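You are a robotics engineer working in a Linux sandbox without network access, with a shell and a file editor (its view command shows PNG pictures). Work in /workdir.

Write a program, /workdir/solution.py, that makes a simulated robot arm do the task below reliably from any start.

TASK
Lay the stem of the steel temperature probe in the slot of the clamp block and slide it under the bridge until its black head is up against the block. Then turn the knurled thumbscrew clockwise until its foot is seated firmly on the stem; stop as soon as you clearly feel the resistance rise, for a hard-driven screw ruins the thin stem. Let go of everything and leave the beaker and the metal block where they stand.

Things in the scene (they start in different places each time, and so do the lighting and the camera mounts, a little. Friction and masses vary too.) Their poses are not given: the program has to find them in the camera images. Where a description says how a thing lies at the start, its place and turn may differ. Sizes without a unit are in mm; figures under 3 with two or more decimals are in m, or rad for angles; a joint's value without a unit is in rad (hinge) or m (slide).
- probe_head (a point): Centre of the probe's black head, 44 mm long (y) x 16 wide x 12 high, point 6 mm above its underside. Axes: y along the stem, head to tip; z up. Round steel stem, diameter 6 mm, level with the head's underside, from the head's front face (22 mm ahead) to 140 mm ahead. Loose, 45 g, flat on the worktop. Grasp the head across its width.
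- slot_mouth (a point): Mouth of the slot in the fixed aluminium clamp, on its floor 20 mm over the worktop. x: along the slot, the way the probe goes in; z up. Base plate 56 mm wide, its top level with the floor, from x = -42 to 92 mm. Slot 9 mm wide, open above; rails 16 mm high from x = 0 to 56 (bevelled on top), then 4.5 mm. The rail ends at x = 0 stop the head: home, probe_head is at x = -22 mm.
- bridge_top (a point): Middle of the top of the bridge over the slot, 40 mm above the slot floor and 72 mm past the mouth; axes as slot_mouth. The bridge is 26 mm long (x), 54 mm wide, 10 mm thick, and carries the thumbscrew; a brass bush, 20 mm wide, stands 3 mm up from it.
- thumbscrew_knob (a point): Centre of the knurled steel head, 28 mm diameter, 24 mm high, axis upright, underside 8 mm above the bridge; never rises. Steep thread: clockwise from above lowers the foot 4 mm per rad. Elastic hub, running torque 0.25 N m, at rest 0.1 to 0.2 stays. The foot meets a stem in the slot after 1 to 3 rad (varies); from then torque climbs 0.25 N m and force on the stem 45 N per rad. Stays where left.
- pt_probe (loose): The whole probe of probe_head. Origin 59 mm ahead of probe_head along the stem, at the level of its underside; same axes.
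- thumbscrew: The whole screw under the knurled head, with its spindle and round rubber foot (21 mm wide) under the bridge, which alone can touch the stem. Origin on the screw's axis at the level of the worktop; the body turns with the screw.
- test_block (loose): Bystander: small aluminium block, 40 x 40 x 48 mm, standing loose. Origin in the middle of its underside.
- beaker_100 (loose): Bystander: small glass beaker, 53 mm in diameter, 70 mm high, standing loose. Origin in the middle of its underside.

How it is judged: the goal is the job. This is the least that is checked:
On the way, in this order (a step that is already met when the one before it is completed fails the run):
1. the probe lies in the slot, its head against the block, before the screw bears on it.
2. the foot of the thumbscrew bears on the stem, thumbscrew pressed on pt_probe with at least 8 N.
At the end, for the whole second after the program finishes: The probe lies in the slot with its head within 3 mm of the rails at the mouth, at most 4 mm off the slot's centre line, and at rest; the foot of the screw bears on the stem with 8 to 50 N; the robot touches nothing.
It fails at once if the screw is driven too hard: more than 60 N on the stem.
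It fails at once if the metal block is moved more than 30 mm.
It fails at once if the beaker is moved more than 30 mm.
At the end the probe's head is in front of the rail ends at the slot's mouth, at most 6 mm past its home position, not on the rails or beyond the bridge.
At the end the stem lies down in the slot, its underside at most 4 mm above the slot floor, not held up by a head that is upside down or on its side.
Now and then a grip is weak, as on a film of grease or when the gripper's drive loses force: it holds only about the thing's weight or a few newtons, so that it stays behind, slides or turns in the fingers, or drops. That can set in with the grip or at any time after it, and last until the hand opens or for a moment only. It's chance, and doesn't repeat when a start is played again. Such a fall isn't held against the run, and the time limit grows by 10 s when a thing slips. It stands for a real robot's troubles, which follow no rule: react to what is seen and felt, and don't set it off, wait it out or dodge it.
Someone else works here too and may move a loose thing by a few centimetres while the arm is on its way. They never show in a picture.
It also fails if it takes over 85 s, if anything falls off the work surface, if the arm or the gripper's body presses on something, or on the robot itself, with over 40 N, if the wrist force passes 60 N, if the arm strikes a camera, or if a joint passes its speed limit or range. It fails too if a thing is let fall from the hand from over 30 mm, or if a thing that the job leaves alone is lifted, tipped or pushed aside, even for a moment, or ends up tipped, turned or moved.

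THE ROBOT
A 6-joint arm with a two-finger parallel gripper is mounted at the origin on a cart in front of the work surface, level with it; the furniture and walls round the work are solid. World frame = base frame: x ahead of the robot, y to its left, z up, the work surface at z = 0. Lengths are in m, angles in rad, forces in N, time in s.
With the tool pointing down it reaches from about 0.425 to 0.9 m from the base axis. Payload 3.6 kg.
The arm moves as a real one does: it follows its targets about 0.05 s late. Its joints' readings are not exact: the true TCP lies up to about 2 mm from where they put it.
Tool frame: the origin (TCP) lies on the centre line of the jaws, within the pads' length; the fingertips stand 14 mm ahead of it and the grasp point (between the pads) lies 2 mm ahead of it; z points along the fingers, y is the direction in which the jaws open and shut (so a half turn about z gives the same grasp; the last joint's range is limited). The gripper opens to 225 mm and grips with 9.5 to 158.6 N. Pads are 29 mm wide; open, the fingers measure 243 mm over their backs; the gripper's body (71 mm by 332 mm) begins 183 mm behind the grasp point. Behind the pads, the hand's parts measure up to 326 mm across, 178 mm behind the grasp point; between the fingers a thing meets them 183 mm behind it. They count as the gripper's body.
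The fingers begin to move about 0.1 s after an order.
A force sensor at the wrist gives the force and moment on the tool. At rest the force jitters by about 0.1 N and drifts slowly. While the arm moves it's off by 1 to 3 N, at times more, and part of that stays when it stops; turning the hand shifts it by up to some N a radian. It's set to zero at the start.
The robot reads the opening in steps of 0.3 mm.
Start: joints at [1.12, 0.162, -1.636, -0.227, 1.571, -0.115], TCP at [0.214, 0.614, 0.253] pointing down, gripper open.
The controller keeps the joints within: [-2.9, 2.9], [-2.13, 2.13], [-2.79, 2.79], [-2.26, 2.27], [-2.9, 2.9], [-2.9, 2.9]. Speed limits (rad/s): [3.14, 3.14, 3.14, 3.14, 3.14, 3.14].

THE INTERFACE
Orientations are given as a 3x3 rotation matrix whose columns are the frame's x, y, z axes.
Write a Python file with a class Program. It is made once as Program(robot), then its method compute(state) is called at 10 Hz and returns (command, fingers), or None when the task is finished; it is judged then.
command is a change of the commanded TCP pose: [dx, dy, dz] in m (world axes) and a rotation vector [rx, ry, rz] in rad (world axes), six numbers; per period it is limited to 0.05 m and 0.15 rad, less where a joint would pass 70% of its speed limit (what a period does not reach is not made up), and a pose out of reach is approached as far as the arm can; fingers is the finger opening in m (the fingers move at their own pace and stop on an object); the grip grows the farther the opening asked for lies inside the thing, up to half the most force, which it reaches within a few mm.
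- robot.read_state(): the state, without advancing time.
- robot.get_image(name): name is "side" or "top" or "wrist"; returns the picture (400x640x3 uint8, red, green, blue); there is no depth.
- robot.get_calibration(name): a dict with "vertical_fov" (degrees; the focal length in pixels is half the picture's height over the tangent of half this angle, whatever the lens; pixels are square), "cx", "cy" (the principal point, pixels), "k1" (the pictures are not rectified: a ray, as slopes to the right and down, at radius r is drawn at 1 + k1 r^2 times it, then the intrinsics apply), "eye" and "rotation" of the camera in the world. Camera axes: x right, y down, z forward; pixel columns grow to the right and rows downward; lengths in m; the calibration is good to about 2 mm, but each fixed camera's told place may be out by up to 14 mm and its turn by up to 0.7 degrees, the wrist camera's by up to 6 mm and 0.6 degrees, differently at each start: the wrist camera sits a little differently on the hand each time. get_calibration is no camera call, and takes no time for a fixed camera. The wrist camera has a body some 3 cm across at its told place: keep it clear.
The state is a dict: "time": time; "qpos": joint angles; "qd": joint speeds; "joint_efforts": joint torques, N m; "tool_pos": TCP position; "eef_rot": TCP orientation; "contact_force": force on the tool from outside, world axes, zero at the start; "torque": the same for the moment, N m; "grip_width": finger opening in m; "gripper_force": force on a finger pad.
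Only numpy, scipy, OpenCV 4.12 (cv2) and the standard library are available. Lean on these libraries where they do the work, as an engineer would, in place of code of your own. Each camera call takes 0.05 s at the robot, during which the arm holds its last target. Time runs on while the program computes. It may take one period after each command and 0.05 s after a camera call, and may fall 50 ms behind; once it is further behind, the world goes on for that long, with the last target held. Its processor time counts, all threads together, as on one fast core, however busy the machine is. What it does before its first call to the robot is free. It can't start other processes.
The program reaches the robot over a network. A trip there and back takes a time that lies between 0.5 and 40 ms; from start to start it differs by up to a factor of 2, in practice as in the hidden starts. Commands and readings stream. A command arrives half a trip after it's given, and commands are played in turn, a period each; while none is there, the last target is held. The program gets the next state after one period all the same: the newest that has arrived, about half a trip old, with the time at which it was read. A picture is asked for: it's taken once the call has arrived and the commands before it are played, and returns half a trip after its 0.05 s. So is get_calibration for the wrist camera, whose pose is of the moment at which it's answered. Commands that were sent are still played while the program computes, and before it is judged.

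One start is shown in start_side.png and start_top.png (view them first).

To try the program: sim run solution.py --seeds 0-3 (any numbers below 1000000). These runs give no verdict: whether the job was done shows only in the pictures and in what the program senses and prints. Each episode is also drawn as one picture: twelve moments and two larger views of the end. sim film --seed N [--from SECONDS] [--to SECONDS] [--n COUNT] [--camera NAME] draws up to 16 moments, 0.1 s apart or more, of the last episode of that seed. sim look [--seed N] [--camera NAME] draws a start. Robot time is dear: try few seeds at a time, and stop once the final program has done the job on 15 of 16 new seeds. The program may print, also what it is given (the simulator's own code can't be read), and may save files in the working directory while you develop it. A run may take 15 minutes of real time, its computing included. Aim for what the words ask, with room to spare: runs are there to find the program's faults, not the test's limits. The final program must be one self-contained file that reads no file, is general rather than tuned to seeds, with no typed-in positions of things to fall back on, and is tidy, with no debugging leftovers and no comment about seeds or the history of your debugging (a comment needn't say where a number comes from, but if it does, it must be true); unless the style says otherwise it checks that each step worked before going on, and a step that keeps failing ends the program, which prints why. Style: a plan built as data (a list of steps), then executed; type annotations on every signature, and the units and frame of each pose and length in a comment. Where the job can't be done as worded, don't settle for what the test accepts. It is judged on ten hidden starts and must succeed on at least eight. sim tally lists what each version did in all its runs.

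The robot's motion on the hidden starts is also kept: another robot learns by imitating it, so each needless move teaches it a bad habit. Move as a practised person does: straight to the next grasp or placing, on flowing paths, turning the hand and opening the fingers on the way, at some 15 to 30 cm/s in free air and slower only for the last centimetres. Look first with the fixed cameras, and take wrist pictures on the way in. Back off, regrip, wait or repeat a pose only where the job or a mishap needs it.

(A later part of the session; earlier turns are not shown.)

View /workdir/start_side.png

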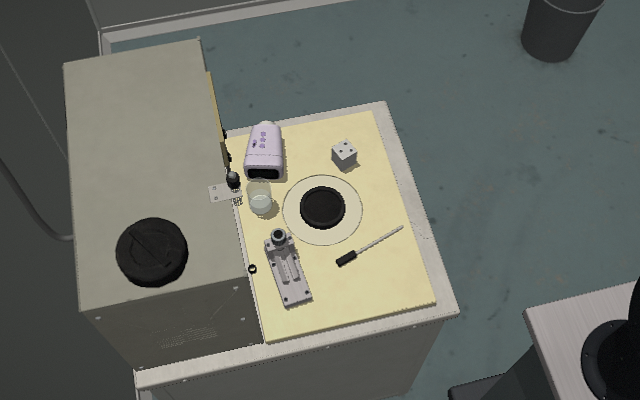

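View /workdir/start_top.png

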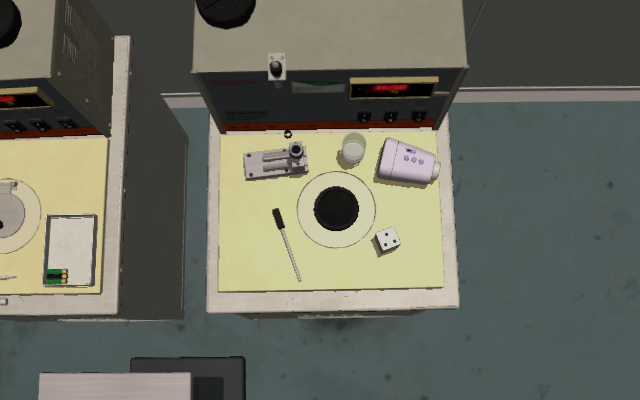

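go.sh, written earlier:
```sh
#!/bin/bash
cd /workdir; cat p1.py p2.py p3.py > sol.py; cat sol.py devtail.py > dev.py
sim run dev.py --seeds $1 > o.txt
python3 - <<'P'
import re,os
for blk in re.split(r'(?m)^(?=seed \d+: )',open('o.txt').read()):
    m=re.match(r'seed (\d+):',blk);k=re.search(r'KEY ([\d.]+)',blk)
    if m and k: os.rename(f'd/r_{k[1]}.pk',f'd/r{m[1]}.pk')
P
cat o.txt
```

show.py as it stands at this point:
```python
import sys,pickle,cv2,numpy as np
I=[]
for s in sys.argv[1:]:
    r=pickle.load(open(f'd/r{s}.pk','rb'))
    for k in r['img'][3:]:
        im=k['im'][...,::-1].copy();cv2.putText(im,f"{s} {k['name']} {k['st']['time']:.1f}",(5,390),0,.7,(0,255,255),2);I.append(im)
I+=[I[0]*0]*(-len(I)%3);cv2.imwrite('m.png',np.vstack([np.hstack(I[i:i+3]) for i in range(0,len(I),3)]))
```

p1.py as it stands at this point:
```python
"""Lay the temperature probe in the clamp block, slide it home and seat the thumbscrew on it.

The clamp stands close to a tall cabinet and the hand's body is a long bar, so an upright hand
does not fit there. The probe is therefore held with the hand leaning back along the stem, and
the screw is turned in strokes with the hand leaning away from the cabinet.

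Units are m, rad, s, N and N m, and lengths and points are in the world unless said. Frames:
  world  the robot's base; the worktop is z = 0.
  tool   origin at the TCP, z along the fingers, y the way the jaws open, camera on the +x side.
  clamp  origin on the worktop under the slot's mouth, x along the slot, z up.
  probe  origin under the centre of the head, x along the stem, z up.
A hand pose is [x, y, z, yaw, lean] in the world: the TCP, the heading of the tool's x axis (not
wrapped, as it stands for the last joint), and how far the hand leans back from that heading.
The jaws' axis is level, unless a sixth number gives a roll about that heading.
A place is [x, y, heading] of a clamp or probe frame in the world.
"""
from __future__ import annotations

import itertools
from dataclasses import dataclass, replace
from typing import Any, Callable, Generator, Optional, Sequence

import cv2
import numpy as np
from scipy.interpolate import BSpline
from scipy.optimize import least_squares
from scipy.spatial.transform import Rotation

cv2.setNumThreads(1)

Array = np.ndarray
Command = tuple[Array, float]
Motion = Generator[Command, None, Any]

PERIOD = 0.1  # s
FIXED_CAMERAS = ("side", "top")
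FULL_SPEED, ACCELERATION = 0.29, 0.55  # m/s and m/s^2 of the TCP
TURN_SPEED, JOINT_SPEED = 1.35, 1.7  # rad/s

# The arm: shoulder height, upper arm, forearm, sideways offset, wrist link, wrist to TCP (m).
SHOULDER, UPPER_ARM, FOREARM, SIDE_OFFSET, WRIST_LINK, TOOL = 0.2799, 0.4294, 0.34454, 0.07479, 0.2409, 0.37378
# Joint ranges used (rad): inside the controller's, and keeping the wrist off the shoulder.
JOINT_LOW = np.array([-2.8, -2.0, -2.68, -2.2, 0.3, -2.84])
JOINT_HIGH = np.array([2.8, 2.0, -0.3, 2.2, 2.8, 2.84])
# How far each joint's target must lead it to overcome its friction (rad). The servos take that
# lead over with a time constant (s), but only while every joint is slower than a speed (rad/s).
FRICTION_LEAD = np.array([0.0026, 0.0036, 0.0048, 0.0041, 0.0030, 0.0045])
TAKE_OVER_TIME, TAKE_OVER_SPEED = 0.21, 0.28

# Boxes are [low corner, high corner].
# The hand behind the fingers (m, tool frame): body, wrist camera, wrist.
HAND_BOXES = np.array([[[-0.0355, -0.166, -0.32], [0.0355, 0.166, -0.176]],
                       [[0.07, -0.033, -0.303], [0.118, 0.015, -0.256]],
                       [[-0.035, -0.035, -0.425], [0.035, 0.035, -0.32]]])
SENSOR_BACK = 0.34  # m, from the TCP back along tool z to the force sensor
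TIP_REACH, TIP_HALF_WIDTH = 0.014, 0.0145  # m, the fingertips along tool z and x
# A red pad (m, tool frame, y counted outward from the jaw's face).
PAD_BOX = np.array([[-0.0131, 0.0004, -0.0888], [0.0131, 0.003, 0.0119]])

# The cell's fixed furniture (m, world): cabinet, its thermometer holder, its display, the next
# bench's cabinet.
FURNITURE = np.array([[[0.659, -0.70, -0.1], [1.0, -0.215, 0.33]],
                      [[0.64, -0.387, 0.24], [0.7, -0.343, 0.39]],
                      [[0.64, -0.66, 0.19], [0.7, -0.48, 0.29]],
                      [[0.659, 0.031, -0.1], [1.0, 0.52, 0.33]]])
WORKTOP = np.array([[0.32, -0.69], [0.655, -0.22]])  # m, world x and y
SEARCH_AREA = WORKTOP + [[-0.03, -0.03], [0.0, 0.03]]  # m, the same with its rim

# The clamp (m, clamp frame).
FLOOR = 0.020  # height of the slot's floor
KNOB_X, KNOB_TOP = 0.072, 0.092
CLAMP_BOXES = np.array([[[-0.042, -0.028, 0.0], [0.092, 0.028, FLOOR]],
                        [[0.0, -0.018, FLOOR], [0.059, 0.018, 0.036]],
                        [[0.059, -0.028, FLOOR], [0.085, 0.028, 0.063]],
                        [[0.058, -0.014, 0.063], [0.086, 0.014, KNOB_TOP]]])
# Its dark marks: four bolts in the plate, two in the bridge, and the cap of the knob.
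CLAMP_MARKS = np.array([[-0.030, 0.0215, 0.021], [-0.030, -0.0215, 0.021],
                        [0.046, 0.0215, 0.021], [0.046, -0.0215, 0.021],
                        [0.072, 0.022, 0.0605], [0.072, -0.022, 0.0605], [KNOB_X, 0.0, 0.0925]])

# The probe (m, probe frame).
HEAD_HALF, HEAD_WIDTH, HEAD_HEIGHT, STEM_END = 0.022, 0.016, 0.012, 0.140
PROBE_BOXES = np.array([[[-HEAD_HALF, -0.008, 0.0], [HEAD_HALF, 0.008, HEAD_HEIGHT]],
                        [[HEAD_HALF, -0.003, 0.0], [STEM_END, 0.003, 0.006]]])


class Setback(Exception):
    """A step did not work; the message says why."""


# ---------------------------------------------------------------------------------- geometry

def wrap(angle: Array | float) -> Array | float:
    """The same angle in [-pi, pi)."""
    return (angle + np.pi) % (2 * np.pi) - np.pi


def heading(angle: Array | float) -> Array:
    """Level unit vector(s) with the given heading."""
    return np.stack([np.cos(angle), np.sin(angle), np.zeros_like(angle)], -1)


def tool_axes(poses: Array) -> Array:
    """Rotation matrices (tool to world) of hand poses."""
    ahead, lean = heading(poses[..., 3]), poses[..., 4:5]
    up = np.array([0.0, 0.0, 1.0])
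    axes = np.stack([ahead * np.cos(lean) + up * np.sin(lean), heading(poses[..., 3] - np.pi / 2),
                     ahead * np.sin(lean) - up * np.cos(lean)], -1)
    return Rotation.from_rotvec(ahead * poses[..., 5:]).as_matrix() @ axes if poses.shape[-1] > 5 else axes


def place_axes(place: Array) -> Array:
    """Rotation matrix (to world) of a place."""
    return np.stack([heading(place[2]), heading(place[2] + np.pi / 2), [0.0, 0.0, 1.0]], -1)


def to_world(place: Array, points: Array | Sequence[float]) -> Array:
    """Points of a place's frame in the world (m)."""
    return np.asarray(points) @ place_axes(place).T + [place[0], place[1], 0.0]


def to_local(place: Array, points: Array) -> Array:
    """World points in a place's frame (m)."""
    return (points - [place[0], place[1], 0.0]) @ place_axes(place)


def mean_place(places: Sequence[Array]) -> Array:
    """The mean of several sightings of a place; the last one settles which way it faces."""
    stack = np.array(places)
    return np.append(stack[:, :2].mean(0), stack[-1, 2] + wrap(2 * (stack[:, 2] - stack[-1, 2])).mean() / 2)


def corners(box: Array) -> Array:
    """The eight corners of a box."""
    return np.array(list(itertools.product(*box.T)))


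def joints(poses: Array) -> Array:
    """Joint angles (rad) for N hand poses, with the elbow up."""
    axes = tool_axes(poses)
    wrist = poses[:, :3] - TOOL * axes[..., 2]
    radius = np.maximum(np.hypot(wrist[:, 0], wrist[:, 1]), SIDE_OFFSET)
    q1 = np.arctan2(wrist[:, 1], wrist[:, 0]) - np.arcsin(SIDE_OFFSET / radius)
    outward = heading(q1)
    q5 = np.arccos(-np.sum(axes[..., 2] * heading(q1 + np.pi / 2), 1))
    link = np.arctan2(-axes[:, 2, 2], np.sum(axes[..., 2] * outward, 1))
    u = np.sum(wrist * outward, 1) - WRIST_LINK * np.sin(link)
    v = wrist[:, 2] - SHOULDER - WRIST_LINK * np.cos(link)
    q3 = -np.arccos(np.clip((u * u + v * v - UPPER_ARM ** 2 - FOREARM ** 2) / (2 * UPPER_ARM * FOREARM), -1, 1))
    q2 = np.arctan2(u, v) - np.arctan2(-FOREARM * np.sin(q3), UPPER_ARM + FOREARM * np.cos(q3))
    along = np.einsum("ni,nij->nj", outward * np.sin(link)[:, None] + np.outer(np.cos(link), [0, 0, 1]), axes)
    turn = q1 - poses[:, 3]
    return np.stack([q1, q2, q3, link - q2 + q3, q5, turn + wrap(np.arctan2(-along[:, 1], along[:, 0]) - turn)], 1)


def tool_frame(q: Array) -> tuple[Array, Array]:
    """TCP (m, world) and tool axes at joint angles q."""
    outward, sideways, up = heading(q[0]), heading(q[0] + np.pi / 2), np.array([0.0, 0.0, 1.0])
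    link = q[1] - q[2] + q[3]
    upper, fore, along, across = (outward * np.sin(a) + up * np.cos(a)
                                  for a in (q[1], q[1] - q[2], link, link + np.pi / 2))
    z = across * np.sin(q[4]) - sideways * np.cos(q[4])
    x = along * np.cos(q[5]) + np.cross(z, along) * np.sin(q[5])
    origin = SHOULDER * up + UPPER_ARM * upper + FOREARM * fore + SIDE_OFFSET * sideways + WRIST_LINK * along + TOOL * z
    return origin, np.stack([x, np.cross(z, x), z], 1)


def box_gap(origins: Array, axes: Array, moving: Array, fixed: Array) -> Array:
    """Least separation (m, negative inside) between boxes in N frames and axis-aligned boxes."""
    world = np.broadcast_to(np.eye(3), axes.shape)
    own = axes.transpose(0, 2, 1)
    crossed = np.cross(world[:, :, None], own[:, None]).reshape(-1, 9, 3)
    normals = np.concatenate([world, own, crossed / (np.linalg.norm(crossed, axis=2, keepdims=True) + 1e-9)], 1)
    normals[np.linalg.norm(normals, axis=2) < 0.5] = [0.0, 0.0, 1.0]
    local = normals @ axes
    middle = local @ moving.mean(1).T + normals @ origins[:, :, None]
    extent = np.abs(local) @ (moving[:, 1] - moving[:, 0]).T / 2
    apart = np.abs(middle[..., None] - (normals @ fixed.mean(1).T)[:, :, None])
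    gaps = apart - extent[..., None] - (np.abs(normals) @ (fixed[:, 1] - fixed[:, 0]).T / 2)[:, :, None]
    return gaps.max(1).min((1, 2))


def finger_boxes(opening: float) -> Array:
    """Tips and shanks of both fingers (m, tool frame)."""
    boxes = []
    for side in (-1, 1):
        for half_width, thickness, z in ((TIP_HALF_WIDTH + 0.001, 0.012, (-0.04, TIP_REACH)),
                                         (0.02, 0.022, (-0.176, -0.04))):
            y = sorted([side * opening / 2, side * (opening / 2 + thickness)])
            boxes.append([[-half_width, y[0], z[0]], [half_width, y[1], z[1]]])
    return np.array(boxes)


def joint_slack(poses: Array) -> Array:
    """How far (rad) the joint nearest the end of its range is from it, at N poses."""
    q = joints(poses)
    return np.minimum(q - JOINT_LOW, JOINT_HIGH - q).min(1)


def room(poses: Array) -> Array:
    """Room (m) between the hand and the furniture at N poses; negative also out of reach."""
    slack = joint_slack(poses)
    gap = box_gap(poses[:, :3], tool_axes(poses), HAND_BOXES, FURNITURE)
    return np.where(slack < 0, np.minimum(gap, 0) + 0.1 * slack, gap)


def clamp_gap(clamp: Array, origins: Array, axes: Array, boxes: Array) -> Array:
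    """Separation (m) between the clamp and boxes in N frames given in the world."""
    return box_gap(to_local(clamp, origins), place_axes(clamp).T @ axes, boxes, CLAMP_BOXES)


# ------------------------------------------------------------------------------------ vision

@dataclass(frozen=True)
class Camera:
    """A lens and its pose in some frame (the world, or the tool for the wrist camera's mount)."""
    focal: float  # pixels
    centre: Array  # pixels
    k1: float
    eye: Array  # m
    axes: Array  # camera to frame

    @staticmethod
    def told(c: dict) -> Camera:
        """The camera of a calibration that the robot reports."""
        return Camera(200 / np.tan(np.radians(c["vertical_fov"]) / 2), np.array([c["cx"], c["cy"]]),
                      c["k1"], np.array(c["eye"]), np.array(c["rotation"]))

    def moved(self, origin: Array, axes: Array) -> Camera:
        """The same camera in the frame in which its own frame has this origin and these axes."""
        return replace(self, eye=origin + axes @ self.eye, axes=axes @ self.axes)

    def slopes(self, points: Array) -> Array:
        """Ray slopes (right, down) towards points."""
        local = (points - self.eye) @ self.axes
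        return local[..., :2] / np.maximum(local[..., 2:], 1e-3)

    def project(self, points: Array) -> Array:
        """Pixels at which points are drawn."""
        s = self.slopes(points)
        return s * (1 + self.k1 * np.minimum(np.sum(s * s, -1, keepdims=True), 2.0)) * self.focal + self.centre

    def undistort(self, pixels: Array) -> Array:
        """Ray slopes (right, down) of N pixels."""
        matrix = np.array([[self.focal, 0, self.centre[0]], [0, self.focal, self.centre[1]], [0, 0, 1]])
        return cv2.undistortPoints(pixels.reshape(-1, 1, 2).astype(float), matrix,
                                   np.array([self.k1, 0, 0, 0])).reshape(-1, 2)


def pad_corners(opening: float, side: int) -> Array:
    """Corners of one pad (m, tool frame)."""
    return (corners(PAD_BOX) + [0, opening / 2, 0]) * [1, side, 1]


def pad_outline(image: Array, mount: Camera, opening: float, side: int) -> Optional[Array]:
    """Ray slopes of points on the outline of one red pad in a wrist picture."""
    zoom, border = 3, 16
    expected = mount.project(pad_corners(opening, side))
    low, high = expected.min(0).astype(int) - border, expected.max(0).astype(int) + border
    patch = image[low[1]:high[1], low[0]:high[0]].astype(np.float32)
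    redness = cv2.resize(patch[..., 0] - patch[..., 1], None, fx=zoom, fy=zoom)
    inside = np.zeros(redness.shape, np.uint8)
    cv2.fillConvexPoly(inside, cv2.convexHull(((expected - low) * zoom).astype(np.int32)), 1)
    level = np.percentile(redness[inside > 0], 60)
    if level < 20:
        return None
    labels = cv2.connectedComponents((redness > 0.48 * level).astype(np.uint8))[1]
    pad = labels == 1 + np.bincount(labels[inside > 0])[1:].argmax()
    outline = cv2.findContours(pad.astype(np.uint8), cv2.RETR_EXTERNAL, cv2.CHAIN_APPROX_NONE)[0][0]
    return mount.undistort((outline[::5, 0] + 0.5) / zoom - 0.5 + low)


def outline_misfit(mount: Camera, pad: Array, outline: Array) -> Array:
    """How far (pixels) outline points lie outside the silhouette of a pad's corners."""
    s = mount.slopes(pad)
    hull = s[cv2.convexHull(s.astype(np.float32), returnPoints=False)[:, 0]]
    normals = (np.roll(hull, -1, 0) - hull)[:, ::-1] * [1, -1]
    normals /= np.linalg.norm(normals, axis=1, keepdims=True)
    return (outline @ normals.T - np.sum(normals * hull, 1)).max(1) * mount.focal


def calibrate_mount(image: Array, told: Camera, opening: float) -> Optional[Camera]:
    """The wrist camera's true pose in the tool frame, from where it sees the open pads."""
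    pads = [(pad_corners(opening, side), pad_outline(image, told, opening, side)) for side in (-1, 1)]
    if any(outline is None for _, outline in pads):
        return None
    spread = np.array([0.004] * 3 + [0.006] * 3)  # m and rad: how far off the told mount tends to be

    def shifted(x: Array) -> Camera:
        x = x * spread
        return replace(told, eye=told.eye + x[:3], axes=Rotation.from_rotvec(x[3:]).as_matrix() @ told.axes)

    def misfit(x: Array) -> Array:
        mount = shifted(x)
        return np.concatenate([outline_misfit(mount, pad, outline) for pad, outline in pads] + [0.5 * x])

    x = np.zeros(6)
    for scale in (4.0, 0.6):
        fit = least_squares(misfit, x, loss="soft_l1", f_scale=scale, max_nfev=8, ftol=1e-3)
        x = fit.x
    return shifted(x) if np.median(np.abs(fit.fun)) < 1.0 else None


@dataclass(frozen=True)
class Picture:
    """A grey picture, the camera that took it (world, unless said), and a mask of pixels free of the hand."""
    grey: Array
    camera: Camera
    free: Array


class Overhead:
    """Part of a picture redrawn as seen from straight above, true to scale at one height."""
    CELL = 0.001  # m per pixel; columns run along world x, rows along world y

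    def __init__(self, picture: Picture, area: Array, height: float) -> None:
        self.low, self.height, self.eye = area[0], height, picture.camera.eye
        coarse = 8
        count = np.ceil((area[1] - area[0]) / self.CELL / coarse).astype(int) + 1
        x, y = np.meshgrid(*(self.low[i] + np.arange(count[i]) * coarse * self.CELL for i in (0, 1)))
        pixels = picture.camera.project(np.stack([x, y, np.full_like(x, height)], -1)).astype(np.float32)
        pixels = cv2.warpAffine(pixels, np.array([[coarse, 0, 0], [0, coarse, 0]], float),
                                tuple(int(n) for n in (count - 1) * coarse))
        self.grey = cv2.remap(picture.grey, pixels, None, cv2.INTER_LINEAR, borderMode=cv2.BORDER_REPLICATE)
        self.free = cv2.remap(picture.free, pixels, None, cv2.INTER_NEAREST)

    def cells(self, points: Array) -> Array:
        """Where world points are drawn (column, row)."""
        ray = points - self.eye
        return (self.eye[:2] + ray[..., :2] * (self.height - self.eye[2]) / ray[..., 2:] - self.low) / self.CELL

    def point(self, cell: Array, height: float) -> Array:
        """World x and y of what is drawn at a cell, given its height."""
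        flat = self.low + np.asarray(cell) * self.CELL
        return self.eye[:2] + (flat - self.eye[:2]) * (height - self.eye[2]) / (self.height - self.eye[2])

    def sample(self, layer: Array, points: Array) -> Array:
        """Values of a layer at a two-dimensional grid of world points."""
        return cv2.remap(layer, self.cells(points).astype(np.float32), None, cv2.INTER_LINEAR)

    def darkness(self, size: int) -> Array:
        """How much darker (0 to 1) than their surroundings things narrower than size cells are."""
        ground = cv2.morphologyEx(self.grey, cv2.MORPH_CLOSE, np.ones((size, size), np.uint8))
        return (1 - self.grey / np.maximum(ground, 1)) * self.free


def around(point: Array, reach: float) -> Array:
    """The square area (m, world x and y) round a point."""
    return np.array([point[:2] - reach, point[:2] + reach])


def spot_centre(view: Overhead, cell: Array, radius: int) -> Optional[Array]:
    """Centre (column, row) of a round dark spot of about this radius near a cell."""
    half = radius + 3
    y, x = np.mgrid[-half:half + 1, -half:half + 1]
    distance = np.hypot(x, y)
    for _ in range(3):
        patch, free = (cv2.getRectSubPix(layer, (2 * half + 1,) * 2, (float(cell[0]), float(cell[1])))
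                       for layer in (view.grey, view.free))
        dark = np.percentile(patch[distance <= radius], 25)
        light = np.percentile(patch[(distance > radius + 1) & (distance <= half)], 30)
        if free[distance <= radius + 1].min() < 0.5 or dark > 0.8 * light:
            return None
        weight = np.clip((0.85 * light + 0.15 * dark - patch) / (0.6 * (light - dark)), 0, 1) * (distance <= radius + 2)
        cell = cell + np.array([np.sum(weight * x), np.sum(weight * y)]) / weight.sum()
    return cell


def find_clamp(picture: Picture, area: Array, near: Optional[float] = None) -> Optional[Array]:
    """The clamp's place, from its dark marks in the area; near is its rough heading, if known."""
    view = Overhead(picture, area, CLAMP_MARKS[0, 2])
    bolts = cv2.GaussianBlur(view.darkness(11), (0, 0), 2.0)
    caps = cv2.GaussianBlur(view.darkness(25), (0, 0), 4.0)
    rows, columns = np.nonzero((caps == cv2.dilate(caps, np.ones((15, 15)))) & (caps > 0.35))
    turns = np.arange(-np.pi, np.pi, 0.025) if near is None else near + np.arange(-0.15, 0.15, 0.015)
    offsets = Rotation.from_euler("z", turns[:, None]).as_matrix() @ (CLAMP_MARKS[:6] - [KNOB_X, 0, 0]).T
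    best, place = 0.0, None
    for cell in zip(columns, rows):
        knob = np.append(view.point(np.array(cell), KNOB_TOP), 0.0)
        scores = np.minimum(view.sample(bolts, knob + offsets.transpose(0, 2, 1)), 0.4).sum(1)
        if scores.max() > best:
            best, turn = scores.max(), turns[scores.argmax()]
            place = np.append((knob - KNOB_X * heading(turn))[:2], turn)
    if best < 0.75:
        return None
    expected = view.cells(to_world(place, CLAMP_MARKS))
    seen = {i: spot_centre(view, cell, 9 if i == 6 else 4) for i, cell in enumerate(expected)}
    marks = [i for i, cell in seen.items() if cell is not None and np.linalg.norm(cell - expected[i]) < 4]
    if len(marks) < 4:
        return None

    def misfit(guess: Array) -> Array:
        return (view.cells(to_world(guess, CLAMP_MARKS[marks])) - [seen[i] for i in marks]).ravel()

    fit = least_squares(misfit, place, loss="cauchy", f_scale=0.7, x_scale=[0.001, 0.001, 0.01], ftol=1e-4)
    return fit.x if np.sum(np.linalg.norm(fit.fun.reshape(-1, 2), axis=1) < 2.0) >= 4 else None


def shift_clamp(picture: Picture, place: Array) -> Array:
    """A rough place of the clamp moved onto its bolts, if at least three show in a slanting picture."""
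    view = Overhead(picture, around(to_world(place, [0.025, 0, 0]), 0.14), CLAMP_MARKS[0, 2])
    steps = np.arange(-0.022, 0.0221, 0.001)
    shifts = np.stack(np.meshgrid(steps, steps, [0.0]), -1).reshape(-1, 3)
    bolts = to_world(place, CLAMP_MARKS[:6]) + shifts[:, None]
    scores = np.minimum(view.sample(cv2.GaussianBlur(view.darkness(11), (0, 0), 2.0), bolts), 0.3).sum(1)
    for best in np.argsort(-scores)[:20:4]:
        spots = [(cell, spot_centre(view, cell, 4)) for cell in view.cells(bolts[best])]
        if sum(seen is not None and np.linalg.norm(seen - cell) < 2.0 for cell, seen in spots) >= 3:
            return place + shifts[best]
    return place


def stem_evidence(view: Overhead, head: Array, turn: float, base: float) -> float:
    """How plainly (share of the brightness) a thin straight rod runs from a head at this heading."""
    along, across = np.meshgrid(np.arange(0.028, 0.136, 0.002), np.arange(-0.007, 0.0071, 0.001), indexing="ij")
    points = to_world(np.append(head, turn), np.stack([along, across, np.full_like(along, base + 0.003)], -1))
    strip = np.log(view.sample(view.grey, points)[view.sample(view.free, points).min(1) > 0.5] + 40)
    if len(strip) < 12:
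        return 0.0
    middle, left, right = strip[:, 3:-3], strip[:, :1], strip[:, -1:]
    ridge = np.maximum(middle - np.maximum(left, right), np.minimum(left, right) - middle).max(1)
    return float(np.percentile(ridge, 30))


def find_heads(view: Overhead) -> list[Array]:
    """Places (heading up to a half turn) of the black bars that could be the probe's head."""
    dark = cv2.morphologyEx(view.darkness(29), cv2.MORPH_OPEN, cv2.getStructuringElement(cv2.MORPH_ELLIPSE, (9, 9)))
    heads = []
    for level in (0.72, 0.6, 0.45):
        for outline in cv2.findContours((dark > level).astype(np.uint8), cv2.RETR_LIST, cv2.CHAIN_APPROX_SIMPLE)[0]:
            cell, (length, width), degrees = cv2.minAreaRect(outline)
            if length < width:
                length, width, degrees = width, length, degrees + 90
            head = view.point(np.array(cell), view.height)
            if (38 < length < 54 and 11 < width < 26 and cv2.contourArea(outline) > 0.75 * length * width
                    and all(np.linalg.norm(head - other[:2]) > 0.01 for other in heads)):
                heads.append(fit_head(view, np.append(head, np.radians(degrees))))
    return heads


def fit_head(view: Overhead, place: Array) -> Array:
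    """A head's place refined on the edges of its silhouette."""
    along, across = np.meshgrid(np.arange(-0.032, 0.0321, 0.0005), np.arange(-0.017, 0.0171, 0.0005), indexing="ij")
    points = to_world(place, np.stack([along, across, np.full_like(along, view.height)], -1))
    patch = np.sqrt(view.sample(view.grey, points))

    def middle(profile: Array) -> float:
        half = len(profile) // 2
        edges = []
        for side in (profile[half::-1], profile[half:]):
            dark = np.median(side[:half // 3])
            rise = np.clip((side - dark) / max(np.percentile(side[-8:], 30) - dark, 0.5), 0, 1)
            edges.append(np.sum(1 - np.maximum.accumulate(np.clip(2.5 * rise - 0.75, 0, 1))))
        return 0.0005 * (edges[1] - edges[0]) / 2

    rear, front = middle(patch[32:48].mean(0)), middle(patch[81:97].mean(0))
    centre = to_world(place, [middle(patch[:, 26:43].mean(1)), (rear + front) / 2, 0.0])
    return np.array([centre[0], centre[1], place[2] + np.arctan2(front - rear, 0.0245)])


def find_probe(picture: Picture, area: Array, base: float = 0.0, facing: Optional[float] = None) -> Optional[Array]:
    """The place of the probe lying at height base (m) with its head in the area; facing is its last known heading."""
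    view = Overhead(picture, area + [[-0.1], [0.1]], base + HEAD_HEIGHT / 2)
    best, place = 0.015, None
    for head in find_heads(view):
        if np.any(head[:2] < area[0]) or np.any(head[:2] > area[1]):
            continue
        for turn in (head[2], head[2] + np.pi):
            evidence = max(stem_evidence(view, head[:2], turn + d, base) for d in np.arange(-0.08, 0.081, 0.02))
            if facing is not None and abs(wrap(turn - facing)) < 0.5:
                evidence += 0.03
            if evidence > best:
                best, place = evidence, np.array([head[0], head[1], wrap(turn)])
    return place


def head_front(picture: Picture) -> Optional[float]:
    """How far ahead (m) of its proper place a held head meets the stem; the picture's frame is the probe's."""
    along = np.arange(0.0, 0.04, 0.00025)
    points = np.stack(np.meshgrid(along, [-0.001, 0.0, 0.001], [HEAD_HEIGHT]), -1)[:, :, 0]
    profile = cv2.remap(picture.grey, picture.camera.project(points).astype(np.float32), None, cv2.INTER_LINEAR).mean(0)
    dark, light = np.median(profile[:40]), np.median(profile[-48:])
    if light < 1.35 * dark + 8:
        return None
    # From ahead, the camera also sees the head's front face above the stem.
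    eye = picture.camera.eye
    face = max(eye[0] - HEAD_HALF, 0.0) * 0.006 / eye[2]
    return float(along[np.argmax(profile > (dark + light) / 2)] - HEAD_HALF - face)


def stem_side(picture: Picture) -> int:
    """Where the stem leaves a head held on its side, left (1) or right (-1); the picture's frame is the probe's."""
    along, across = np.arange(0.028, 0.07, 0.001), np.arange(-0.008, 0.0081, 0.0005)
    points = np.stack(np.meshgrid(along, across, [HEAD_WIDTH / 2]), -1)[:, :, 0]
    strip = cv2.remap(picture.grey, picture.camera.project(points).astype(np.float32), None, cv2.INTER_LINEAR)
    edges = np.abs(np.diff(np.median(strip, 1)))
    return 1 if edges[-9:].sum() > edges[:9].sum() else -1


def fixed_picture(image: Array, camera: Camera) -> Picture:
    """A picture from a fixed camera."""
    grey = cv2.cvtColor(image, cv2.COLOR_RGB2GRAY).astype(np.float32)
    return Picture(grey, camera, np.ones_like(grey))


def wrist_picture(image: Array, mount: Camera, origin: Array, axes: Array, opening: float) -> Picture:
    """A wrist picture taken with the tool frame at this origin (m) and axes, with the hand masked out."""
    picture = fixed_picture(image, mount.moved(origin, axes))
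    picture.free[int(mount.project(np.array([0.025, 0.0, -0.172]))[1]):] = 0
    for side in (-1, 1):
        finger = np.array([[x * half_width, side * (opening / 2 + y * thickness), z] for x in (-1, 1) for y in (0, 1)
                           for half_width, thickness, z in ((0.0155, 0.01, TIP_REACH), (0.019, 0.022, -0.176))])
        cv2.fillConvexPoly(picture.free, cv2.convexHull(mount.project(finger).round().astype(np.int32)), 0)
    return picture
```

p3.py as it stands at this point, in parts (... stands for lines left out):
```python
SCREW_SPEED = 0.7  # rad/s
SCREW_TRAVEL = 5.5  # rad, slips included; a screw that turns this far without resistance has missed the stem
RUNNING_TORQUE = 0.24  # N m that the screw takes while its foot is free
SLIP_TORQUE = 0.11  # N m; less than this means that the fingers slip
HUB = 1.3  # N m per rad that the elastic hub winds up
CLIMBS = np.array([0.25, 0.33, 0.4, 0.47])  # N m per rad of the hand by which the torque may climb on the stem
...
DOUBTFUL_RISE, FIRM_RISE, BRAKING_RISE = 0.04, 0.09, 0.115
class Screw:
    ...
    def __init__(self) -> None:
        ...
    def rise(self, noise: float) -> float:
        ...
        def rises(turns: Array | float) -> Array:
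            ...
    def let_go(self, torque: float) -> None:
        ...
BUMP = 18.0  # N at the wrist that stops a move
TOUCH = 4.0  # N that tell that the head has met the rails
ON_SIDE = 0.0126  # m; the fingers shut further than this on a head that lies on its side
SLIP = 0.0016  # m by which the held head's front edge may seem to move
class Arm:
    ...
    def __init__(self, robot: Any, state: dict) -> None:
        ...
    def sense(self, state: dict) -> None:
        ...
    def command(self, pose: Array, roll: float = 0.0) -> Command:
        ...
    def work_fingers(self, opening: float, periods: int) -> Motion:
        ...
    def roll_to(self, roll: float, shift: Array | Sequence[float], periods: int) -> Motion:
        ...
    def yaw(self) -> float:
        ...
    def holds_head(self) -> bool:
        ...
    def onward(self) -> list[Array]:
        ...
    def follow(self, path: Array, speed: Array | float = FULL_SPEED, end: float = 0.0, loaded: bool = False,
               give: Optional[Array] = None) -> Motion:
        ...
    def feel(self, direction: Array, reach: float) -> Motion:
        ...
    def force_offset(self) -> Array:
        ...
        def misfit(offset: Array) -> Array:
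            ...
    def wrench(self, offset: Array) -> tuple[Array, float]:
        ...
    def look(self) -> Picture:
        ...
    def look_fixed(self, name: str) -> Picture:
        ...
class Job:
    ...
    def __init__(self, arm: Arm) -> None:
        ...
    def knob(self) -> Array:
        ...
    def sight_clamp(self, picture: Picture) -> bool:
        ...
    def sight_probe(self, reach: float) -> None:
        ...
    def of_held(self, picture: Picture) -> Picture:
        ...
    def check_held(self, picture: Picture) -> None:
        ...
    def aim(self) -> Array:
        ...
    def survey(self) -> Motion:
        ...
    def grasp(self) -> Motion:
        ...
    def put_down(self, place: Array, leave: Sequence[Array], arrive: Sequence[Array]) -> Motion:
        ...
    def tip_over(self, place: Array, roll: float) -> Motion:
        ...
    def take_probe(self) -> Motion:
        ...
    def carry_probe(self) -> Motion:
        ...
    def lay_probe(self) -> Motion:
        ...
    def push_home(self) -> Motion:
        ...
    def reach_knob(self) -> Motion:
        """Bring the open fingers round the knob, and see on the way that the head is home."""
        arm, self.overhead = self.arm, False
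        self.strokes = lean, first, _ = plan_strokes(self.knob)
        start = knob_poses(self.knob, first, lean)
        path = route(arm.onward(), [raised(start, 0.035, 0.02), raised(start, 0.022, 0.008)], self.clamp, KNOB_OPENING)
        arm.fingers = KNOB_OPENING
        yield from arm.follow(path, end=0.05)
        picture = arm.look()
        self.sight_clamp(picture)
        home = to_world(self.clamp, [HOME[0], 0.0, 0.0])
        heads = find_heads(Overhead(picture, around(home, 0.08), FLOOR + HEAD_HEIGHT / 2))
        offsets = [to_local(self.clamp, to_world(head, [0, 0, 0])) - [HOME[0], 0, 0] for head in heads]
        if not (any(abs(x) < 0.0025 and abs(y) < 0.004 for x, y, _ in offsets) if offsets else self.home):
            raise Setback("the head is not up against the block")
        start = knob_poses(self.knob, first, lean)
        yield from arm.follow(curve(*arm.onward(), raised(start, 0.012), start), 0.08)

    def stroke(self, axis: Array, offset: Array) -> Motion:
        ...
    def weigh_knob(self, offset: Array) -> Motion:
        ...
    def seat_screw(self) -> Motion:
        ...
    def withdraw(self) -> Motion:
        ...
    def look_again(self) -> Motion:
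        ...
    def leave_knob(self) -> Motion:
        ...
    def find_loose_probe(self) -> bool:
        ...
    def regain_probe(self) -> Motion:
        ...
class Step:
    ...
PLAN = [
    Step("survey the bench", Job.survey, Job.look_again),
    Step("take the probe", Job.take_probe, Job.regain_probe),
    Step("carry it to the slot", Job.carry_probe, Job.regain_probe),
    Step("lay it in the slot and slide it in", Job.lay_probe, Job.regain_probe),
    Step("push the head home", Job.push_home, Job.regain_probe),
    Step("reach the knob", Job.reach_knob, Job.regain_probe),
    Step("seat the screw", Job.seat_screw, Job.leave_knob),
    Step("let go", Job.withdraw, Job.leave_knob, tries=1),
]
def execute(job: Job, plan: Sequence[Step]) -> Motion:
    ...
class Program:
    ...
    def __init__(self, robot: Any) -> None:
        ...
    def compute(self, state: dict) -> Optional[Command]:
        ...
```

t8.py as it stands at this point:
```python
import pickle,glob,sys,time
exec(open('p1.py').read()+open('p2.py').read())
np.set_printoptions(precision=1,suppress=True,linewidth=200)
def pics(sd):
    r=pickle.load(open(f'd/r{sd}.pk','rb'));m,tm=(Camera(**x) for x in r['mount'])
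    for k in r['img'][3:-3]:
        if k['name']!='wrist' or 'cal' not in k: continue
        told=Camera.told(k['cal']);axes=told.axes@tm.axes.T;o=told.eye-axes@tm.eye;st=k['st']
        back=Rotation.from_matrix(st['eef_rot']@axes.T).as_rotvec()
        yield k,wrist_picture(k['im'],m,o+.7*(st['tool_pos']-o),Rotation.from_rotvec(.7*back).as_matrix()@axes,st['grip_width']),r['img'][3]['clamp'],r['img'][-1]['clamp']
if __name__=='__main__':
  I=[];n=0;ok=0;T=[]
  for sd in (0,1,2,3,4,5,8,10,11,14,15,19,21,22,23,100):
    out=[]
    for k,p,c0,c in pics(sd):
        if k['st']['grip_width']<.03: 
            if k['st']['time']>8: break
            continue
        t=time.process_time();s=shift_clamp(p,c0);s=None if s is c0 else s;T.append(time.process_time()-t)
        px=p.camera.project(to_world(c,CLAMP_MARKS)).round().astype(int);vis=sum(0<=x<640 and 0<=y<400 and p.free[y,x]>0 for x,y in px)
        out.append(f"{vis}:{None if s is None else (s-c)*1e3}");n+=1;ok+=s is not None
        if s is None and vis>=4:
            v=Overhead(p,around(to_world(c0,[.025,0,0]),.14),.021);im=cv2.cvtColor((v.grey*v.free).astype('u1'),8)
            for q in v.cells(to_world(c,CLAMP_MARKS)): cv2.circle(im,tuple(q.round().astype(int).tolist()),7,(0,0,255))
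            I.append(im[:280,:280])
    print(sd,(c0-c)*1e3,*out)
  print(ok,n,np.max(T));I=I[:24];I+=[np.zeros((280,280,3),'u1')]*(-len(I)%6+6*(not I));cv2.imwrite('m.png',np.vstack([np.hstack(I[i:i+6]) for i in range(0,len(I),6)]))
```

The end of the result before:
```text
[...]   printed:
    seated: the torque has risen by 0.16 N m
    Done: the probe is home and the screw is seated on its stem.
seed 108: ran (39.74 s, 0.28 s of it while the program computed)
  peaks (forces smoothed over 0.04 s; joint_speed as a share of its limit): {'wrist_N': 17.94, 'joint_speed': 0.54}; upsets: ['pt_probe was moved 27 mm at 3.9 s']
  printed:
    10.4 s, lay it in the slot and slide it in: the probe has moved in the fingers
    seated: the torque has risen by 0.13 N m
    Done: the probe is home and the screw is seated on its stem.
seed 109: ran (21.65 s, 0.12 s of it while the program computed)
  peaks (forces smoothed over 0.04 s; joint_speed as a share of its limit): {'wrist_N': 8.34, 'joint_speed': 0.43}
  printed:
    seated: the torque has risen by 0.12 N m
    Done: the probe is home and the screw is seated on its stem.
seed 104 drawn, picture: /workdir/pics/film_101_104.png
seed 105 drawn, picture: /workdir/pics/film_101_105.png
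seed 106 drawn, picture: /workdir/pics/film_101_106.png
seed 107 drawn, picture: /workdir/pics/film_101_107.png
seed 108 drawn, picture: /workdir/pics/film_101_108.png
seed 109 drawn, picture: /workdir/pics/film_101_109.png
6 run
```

```bash
cd /workdir; ./go.sh 104,106 | head -70; python3 - <<'E'
import pickle,cv2,numpy as np
I=[]
for s,n in((104,7),(106,8)):
    r=pickle.load(open(f'/workdir/d/r{s}.pk','rb'))
    for k in r['img'][3:3+n]:
        im=k['im'][...,::-1].copy();cv2.putText(im,f"{s} {k['name']} {k['st']['time']:.1f}",(5,390),0,.7,(0,255,255),2);I.append(im)
cv2.imwrite('/workdir/m.png',np.vstack([np.hstack(I[i:i+3]) for i in range(0,15,3)]))
E
```

View /workdir/m.png

```text
seed 104: ran (41.76 s, 0.17 s of it while the program computed)
  peaks (forces smoothed over 0.04 s; joint_speed as a share of its limit): {'wrist_N': 15.53, 'joint_speed': 0.54}
  printed:
    0.0 plan_grip 6 False
    4.3 find_clamp [ 0.6008 -0.2824 -1.7295]
    4.3 find_probe [ 0.3681 -0.2721 -1.6152]
    4.3 plan_grip 6 False
    5.1 find_clamp [ 0.6003 -0.283  -1.7316]
    5.1 find_probe None
    5.1 s, take the probe: the probe is not where it was
    6.3 find_heads [array([  30.2711, -230.0799,    0.    ])]
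    6.3 find_probe None
    6.3 find_probe [ 0.3682 -0.2729 -1.6174]
    6.3 plan_grip 6 False
    7.3 find_clamp [ 0.6002 -0.2828 -1.7315]
    7.3 find_probe [ 0.3679 -0.2724 -1.6182]
    7.3 plan_grip 6 False
    8.0 find_clamp [ 0.6008 -0.2829 -1.73  ]
    8.0 find_probe None
    8.0 s, take the probe: the probe is not where it was
    9.2 find_heads [array([  30.1999, -230.6227,    0.    ])]
    9.2 find_probe None
    9.2 find_probe [ 0.3682 -0.2731 -1.6188]
    9.2 plan_grip 6 False
    10.1 find_clamp [ 0.6002 -0.2829 -1.7317]
    10.1 find_probe [ 0.3679 -0.2725 -1.6165]
    10.1 plan_grip 6 False
    10.8 find_clamp [ 0.6004 -0.283  -1.73  ]
    10.8 find_probe [ 0.3679 -0.2725 -1.5996]
    10.8 plan_grip 6 False
    12.0 plan_turning [ 0.4  -0.27 -1.8 ]
    13.4 plan_grip 32 True
    14.8 find_clamp [ 0.6001 -0.2831 -1.7322]
    14.8 find_probe [ 0.3997 -0.2705 -1.7935]
    14.8 plan_grip 32 True
    16.0 head_front -0.25
    16.7 s, carry it to the slot: the probe has left the fingers
    17.7 find_heads [array([  14.3538, -198.4656,    0.    ])]
    17.7 find_probe [ 0.4019 -0.2653 -1.8053]
    17.7 find_probe [ 0.4005 -0.2701 -1.8058]
    17.7 plan_grip 32 True
    18.7 find_clamp [ 0.5999 -0.2827 -1.7309]
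    18.7 find_probe [ 0.4003 -0.27   -1.8006]
    18.7 plan_grip 32 True
    19.4 find_clamp [ 0.5999 -0.2828 -1.7322]
    19.4 find_probe [ 0.4003 -0.2701 -1.783 ]
    19.4 plan_grip 32 True
    20.6 head_front 0.75
    21.2 head_front 0.75
    22.7 head_front 0.75
    22.7 find_clamp [ 0.5996 -0.2824 -1.7326]
    26.5 feel True 3.5
    26.5 plan_strokes [ 0.45  0.52 -0.72]
    29.1 find_clamp [ 0.6007 -0.2833 -1.7353]
    29.1 find_heads [array([-22.5609,  -0.8704,   0.    ])]
    32.3 let_go 1.08 0.241
    36.3 let_go 2.15 0.267
    seated: the torque has risen by 0.20 N m
    Done: the probe is home and the screw is seated on its stem.
    KEY 0.199376
seed 106: ran (17.97 s, 0.13 s of it while the program computed)
  peaks (forces smoothed over 0.04 s; joint_speed as a share of its limit): {'wrist_N': 4.84, 'joint_speed': 0.42}
  printed:
    0.0 plan_grip 6 False
    4.6 find_clamp None
    4.6 find_probe [ 0.4991 -0.3321  2.9449]
    4.6 plan_grip 6 False
    5.4 find_clamp None
    5.4 find_probe [ 0.4998 -0.3322  2.9476]
    5.4 plan_grip 6 False
```

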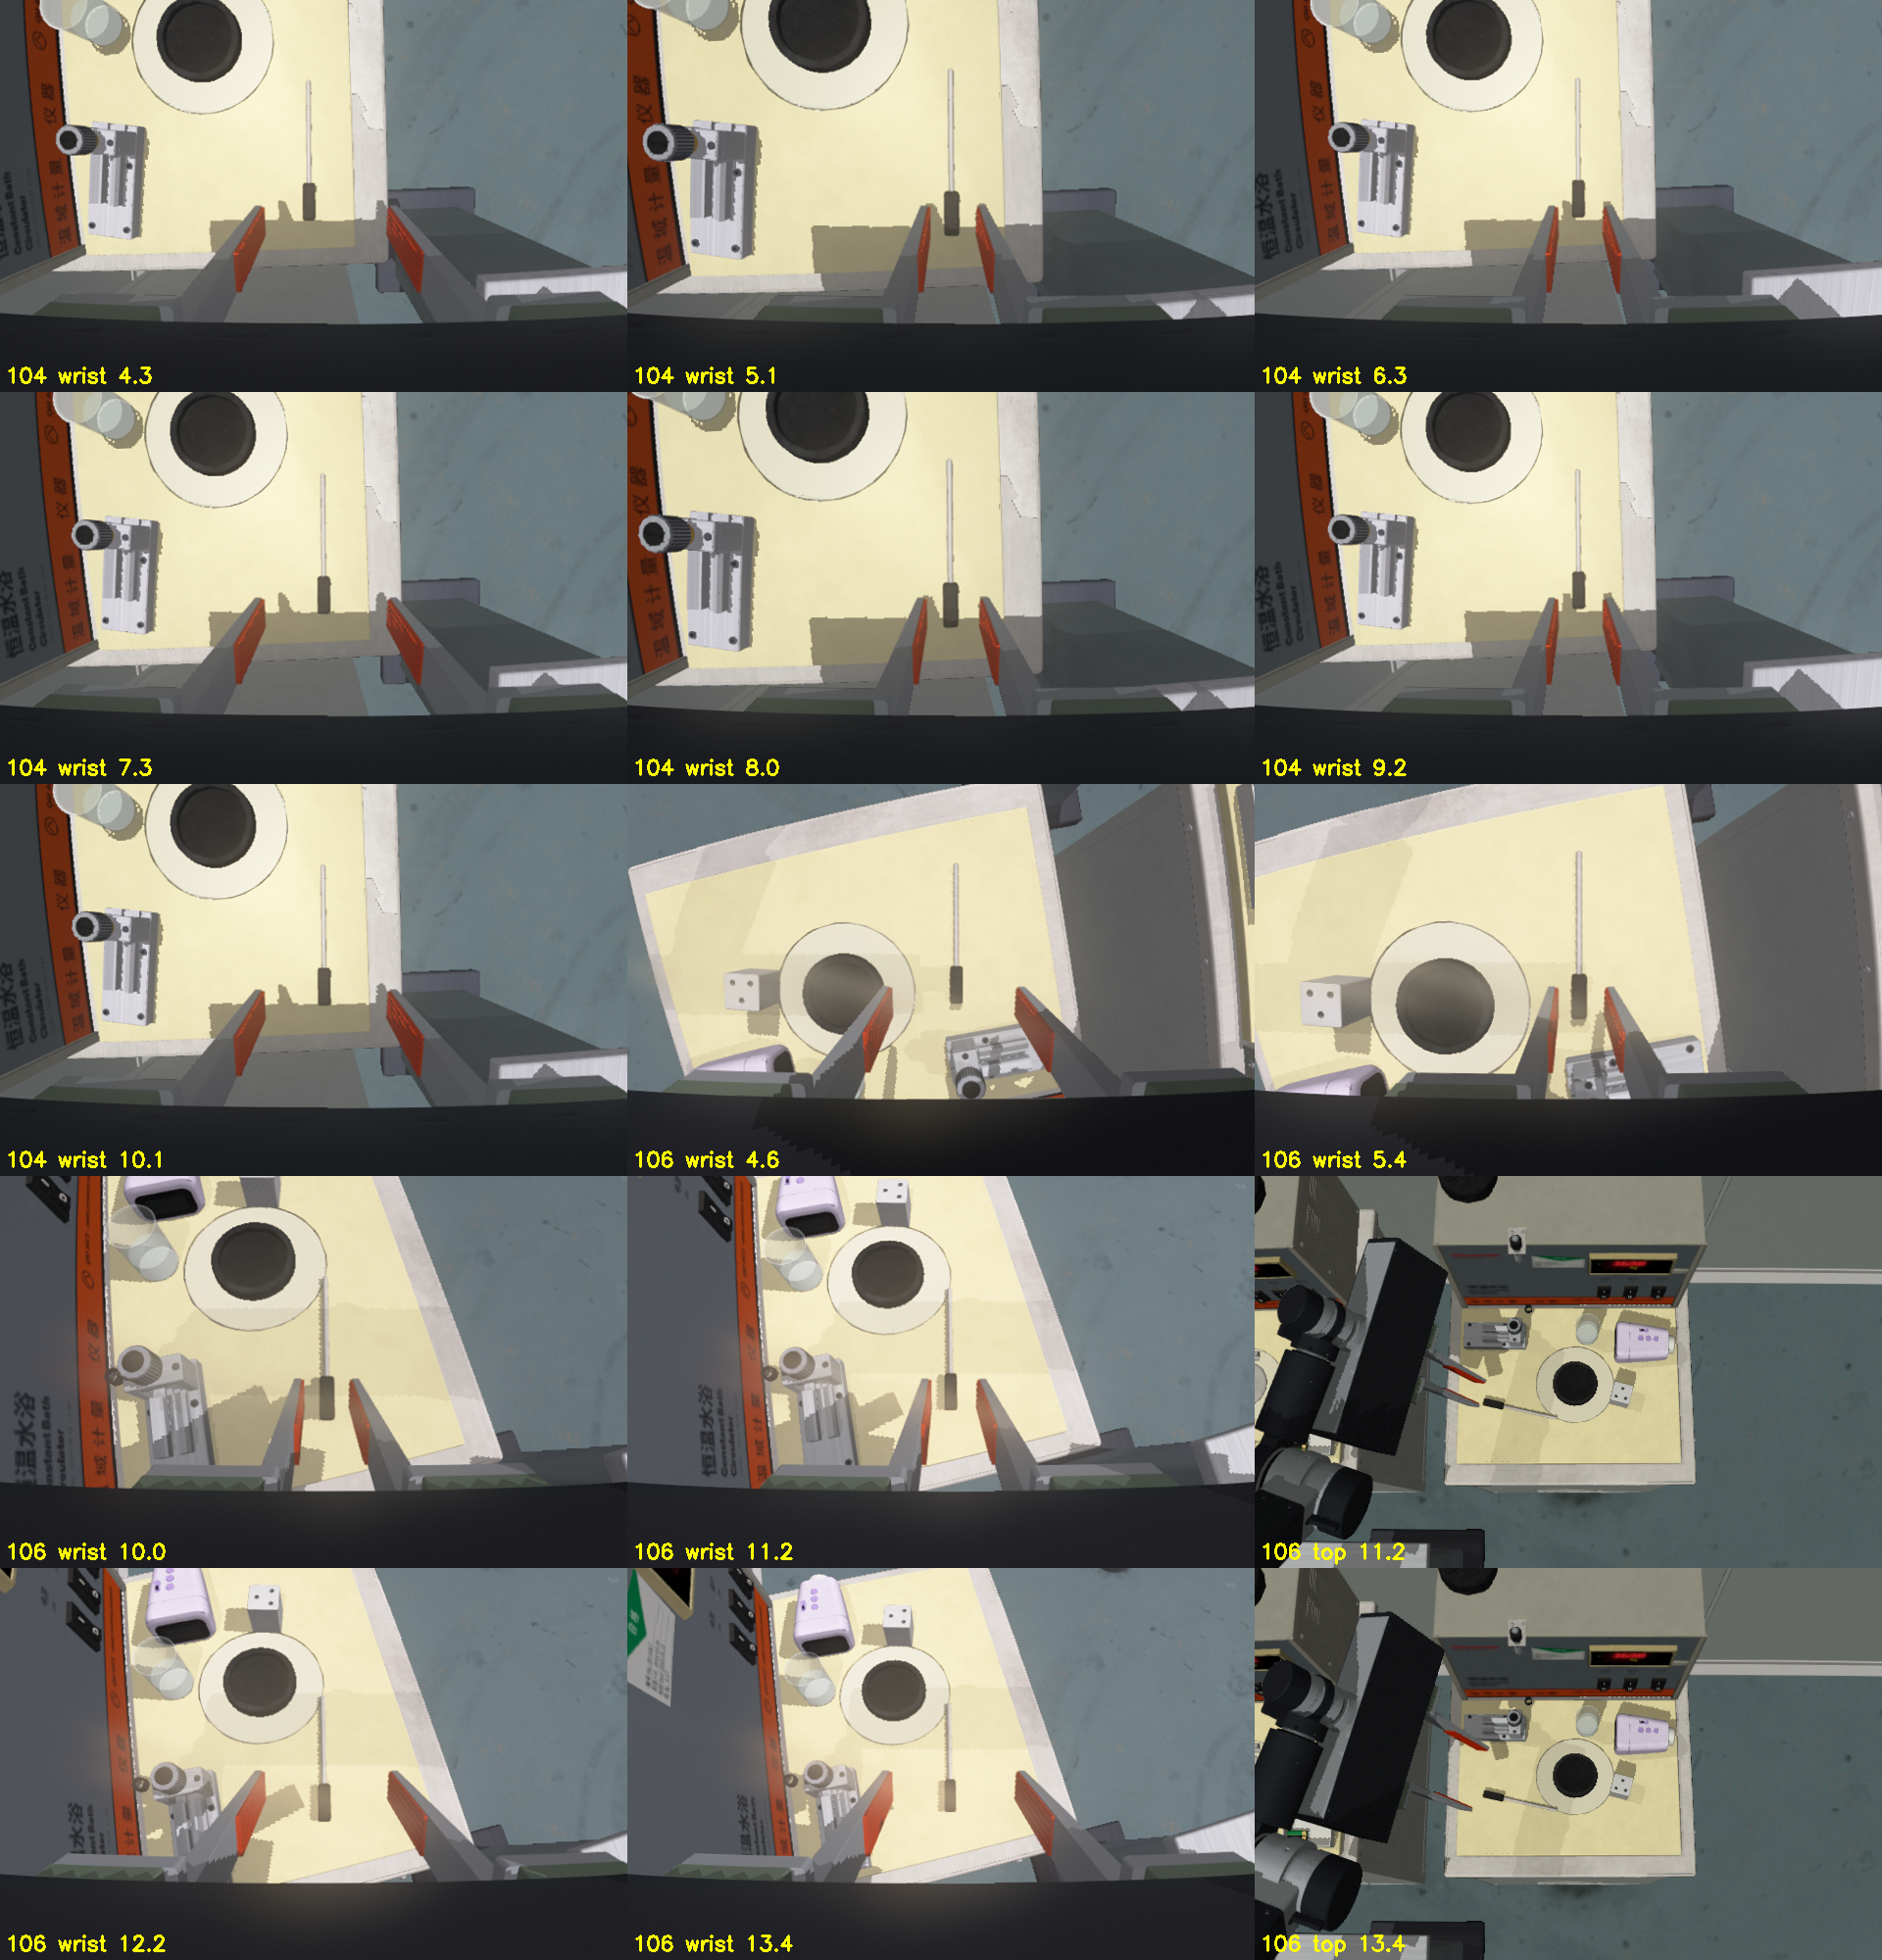

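```bash
cd /workdir; cp p1.py p1_old.py; python3 - <<'E'
def sub(f,a,b):
    s=open(f).read();assert s.count(a)==1,a
    open(f,'w').write(s.replace(a,b))
sub('p1.py','''def find_heads(view: Overhead) -> list[Array]:
    """Places (heading up to a half turn) of the black bars that could be the probe's head."""''','''def find_heads(view: Overhead, area: Array) -> list[Array]:
    """Places (heading up to a half turn) of the black bars in the area that could be the probe's head."""''')
sub('p1.py','''    for level in (0.72, 0.6, 0.45):
''','''    for level in np.arange(0.74, 0.15, -0.06):
        if heads and level < 0.42:  # fainter bars count only when glare leaves no darker one
            break
''')
sub('p1.py','''                    and all(np.linalg.norm(head - other''','''                    and np.all((area[0] < head) & (head < area[1]))
                    and all(np.linalg.norm(head - other''')
sub('p1.py','''    for head in find_heads(view):
        if np.any(head[:2] < area[0]) or np.any(head[:2] > area[1]):
            continue
''','''    for head in find_heads(view, area):
''')
sub('p1.py',"(caps > 0.35)","(caps > 0.12)")
sub('p1.py',"if best < 0.75:","if best < 0.3:")
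sub('p1.py',"dark > 0.8 * light","dark > 0.9 * light")
sub('p1.py',"if light < 1.35 * dark + 8:","if light < 1.12 * dark + 6:")
sub('p3.py',"find_heads(Overhead(picture, around(home, 0.08), FLOOR + HEAD_HEIGHT / 2))","find_heads(Overhead(picture, around(home, 0.08), FLOOR + HEAD_HEIGHT / 2), around(home, 0.06))")
E
cat > t9.py <<'E'
import pickle,glob,sys,time
exec(open(sys.argv[1]).read()+open('p2.py').read())
exec(open('t8.py').read().split('linewidth=200)')[1].split("if __name__")[0])
np.set_printoptions(precision=1,suppress=True,linewidth=200)
def glare(p,a): return replace(p,grey=p.grey*(1-a)+235*a)
for a in (0,.35,.55):
  st=dict(cl=[0,0,0],hov=[0,0,0],pr=[0,0,0],sh=[0,0,0]);E=[];T=0
  for sd in (0,1,2,3,4,5,8,10,11,14,15,19,21,22,23,100,104,106):
    L=pickle.load(open(f'd/r{sd}.pk','rb'))['log'];tt=np.array([l[0]['time'] for l in L])
    for k,p,c0,c in pics(sd):
        p=glare(p,a);t0=time.process_time();w=k['st']['grip_width'];t=k['st']['time'];pos=k['st']['tool_pos']
        s=find_clamp(p,around(to_world(c0,[.025,0,0]),.14),c0[2])
        loc=to_local(c,pos);key='hov' if abs(loc[1])<.02 and pos[2]>.09 and -.13<loc[0]<.09 else 'cl'
        if sd!=106:
            bad=s is not None and (np.linalg.norm((s-c)[:2])>(.003 if key=='hov' else .005) or abs(s[2]-c[2])>.03)
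            st[key][0]+=1;st[key][1]+=s is None;st[key][2]+=int(bad)
            if bad or (key=='hov' and s is None): print('  ',a,sd,key,round(t,1),s if s is None else (s-c)*1e3)
            if s is None:
                s=shift_clamp(p,c0);st['sh'][0]+=1;st['sh'][1]+=s is c0;st['sh'][2]+=int(s is not c0 and np.linalg.norm((s-c)[:2])>.005)
        if w>.03 and np.linalg.norm(pos[:2]-k['probe'][:2])<.05 and key=='cl' and not(sd in(0,4) and t>12):
            s=find_probe(p,around(k['probe'],.09 if w>.1 else .06),0,k['probe'][2]);st['pr'][0]+=1;st['pr'][1]+=s is None
            ref=find_probe(replace(p,grey=(p.grey-235*a)/(1-a)),around(k['probe'],.09),0,k['probe'][2])
            if s is None: print('  ',a,sd,'probe',round(t,1),None)
            elif np.linalg.norm((s-k['probe'])[:2])>.003 and (ref is None or np.linalg.norm((s-ref)[:2])>.002) or abs(wrap(s[2]-k['probe'][2]))>.4: st['pr'][2]+=1;print('  ',a,sd,'probe',round(t,1),(s-k['probe'])*1e3)
            if sd==106 and a==0 and s is not None: print('   106',s*1e3)
  print(a,st)
  S=pickle.load(open('d/S.pk','rb'));n=[0,0,0,0];T=[]
  for sd in range(24):
    d=pickle.load(open(f'd/s{sd}.pk','rb'))
    if sd==0 and a==0: print(type(S),S[0],d.keys() if hasattr(d,'keys') else type(d))
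E
python3 t9.py p1_old.py | grep -v '^   0.[35]'; python3 t9.py p1.py
```

```text
   0 104 probe 5.1 None
   0 104 probe 8.0 None
   106 [ 499.1 -332.1 2944.9]
   106 [ 499.8 -332.2 2947.6]
   0 106 probe 10.0 None
   0 106 probe 11.2 None
   0 106 probe 12.2 None
   0 106 probe 13.4 None
   0 106 probe 14.2 None
   0 106 probe 15.5 None
   0 106 probe 16.4 None
0 {'cl': [147, 69, 0], 'hov': [42, 0, 0], 'pr': [78, 9, 0], 'sh': [69, 55, 0]}
<class 'list'> (array([ 0.6, -0.3, -1.8]), array([ 0.4, -0.3, -0.2])) dict_keys(['st', 'side', 'side_c', 'top', 'top_c', 'wrist', 'wrist_c'])
0.35 {'cl': [147, 100, 0], 'hov': [42, 4, 0], 'pr': [78, 57, 0], 'sh': [104, 71, 0]}
0.55 {'cl': [147, 147, 0], 'hov': [42, 38, 0], 'pr': [78, 78, 0], 'sh': [185, 123, 0]}
   106 [ 499.  -332.  2944.1]
   106 [ 499.8 -332.2 2947. ]
   106 [  439.7  -290.8 -1802. ]
   106 [  439.8  -290.9 -1797.4]
   106 [  439.7  -290.8 -1793. ]
   106 [  440.   -291.1 -1805.3]
   106 [  439.9  -290.8 -1801.5]
   106 [  440.   -291.  -1791.6]
   106 [  439.8  -290.9 -1801.1]
0 {'cl': [147, 65, 0], 'hov': [42, 0, 0], 'pr': [78, 0, 0], 'sh': [65, 50, 0]}
<class 'list'> (array([ 0.6, -0.3, -1.8]), array([ 0.4, -0.3, -0.2])) dict_keys(['st', 'side', 'side_c', 'top', 'top_c', 'wrist', 'wrist_c'])
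0.35 {'cl': [147, 71, 0], 'hov': [42, 0, 0], 'pr': [78, 0, 0], 'sh': [71, 48, 0]}
   0.55 1 probe 4.4 None
   0.55 1 probe 5.2 None
   0.55 1 probe 16.3 None
   0.55 1 probe 17.0 None
   0.55 14 probe 4.5 None
   0.55 14 probe 5.6 None
   0.55 19 probe 4.8 None
   0.55 19 probe 5.8 None
   0.55 104 probe 5.1 None
   0.55 104 probe 8.0 None
   0.55 104 probe 10.8 None
   0.55 106 probe 5.4 None
   0.55 106 probe 10.0 None
   0.55 106 probe 11.2 None
   0.55 106 probe 12.2 None
   0.55 106 probe 13.4 None
   0.55 106 probe 14.2 None
   0.55 106 probe 15.5 None
   0.55 106 probe 16.4 None
0.55 {'cl': [147, 93, 0], 'hov': [42, 0, 0], 'pr': [78, 19, 0], 'sh': [93, 65, 0]}
```

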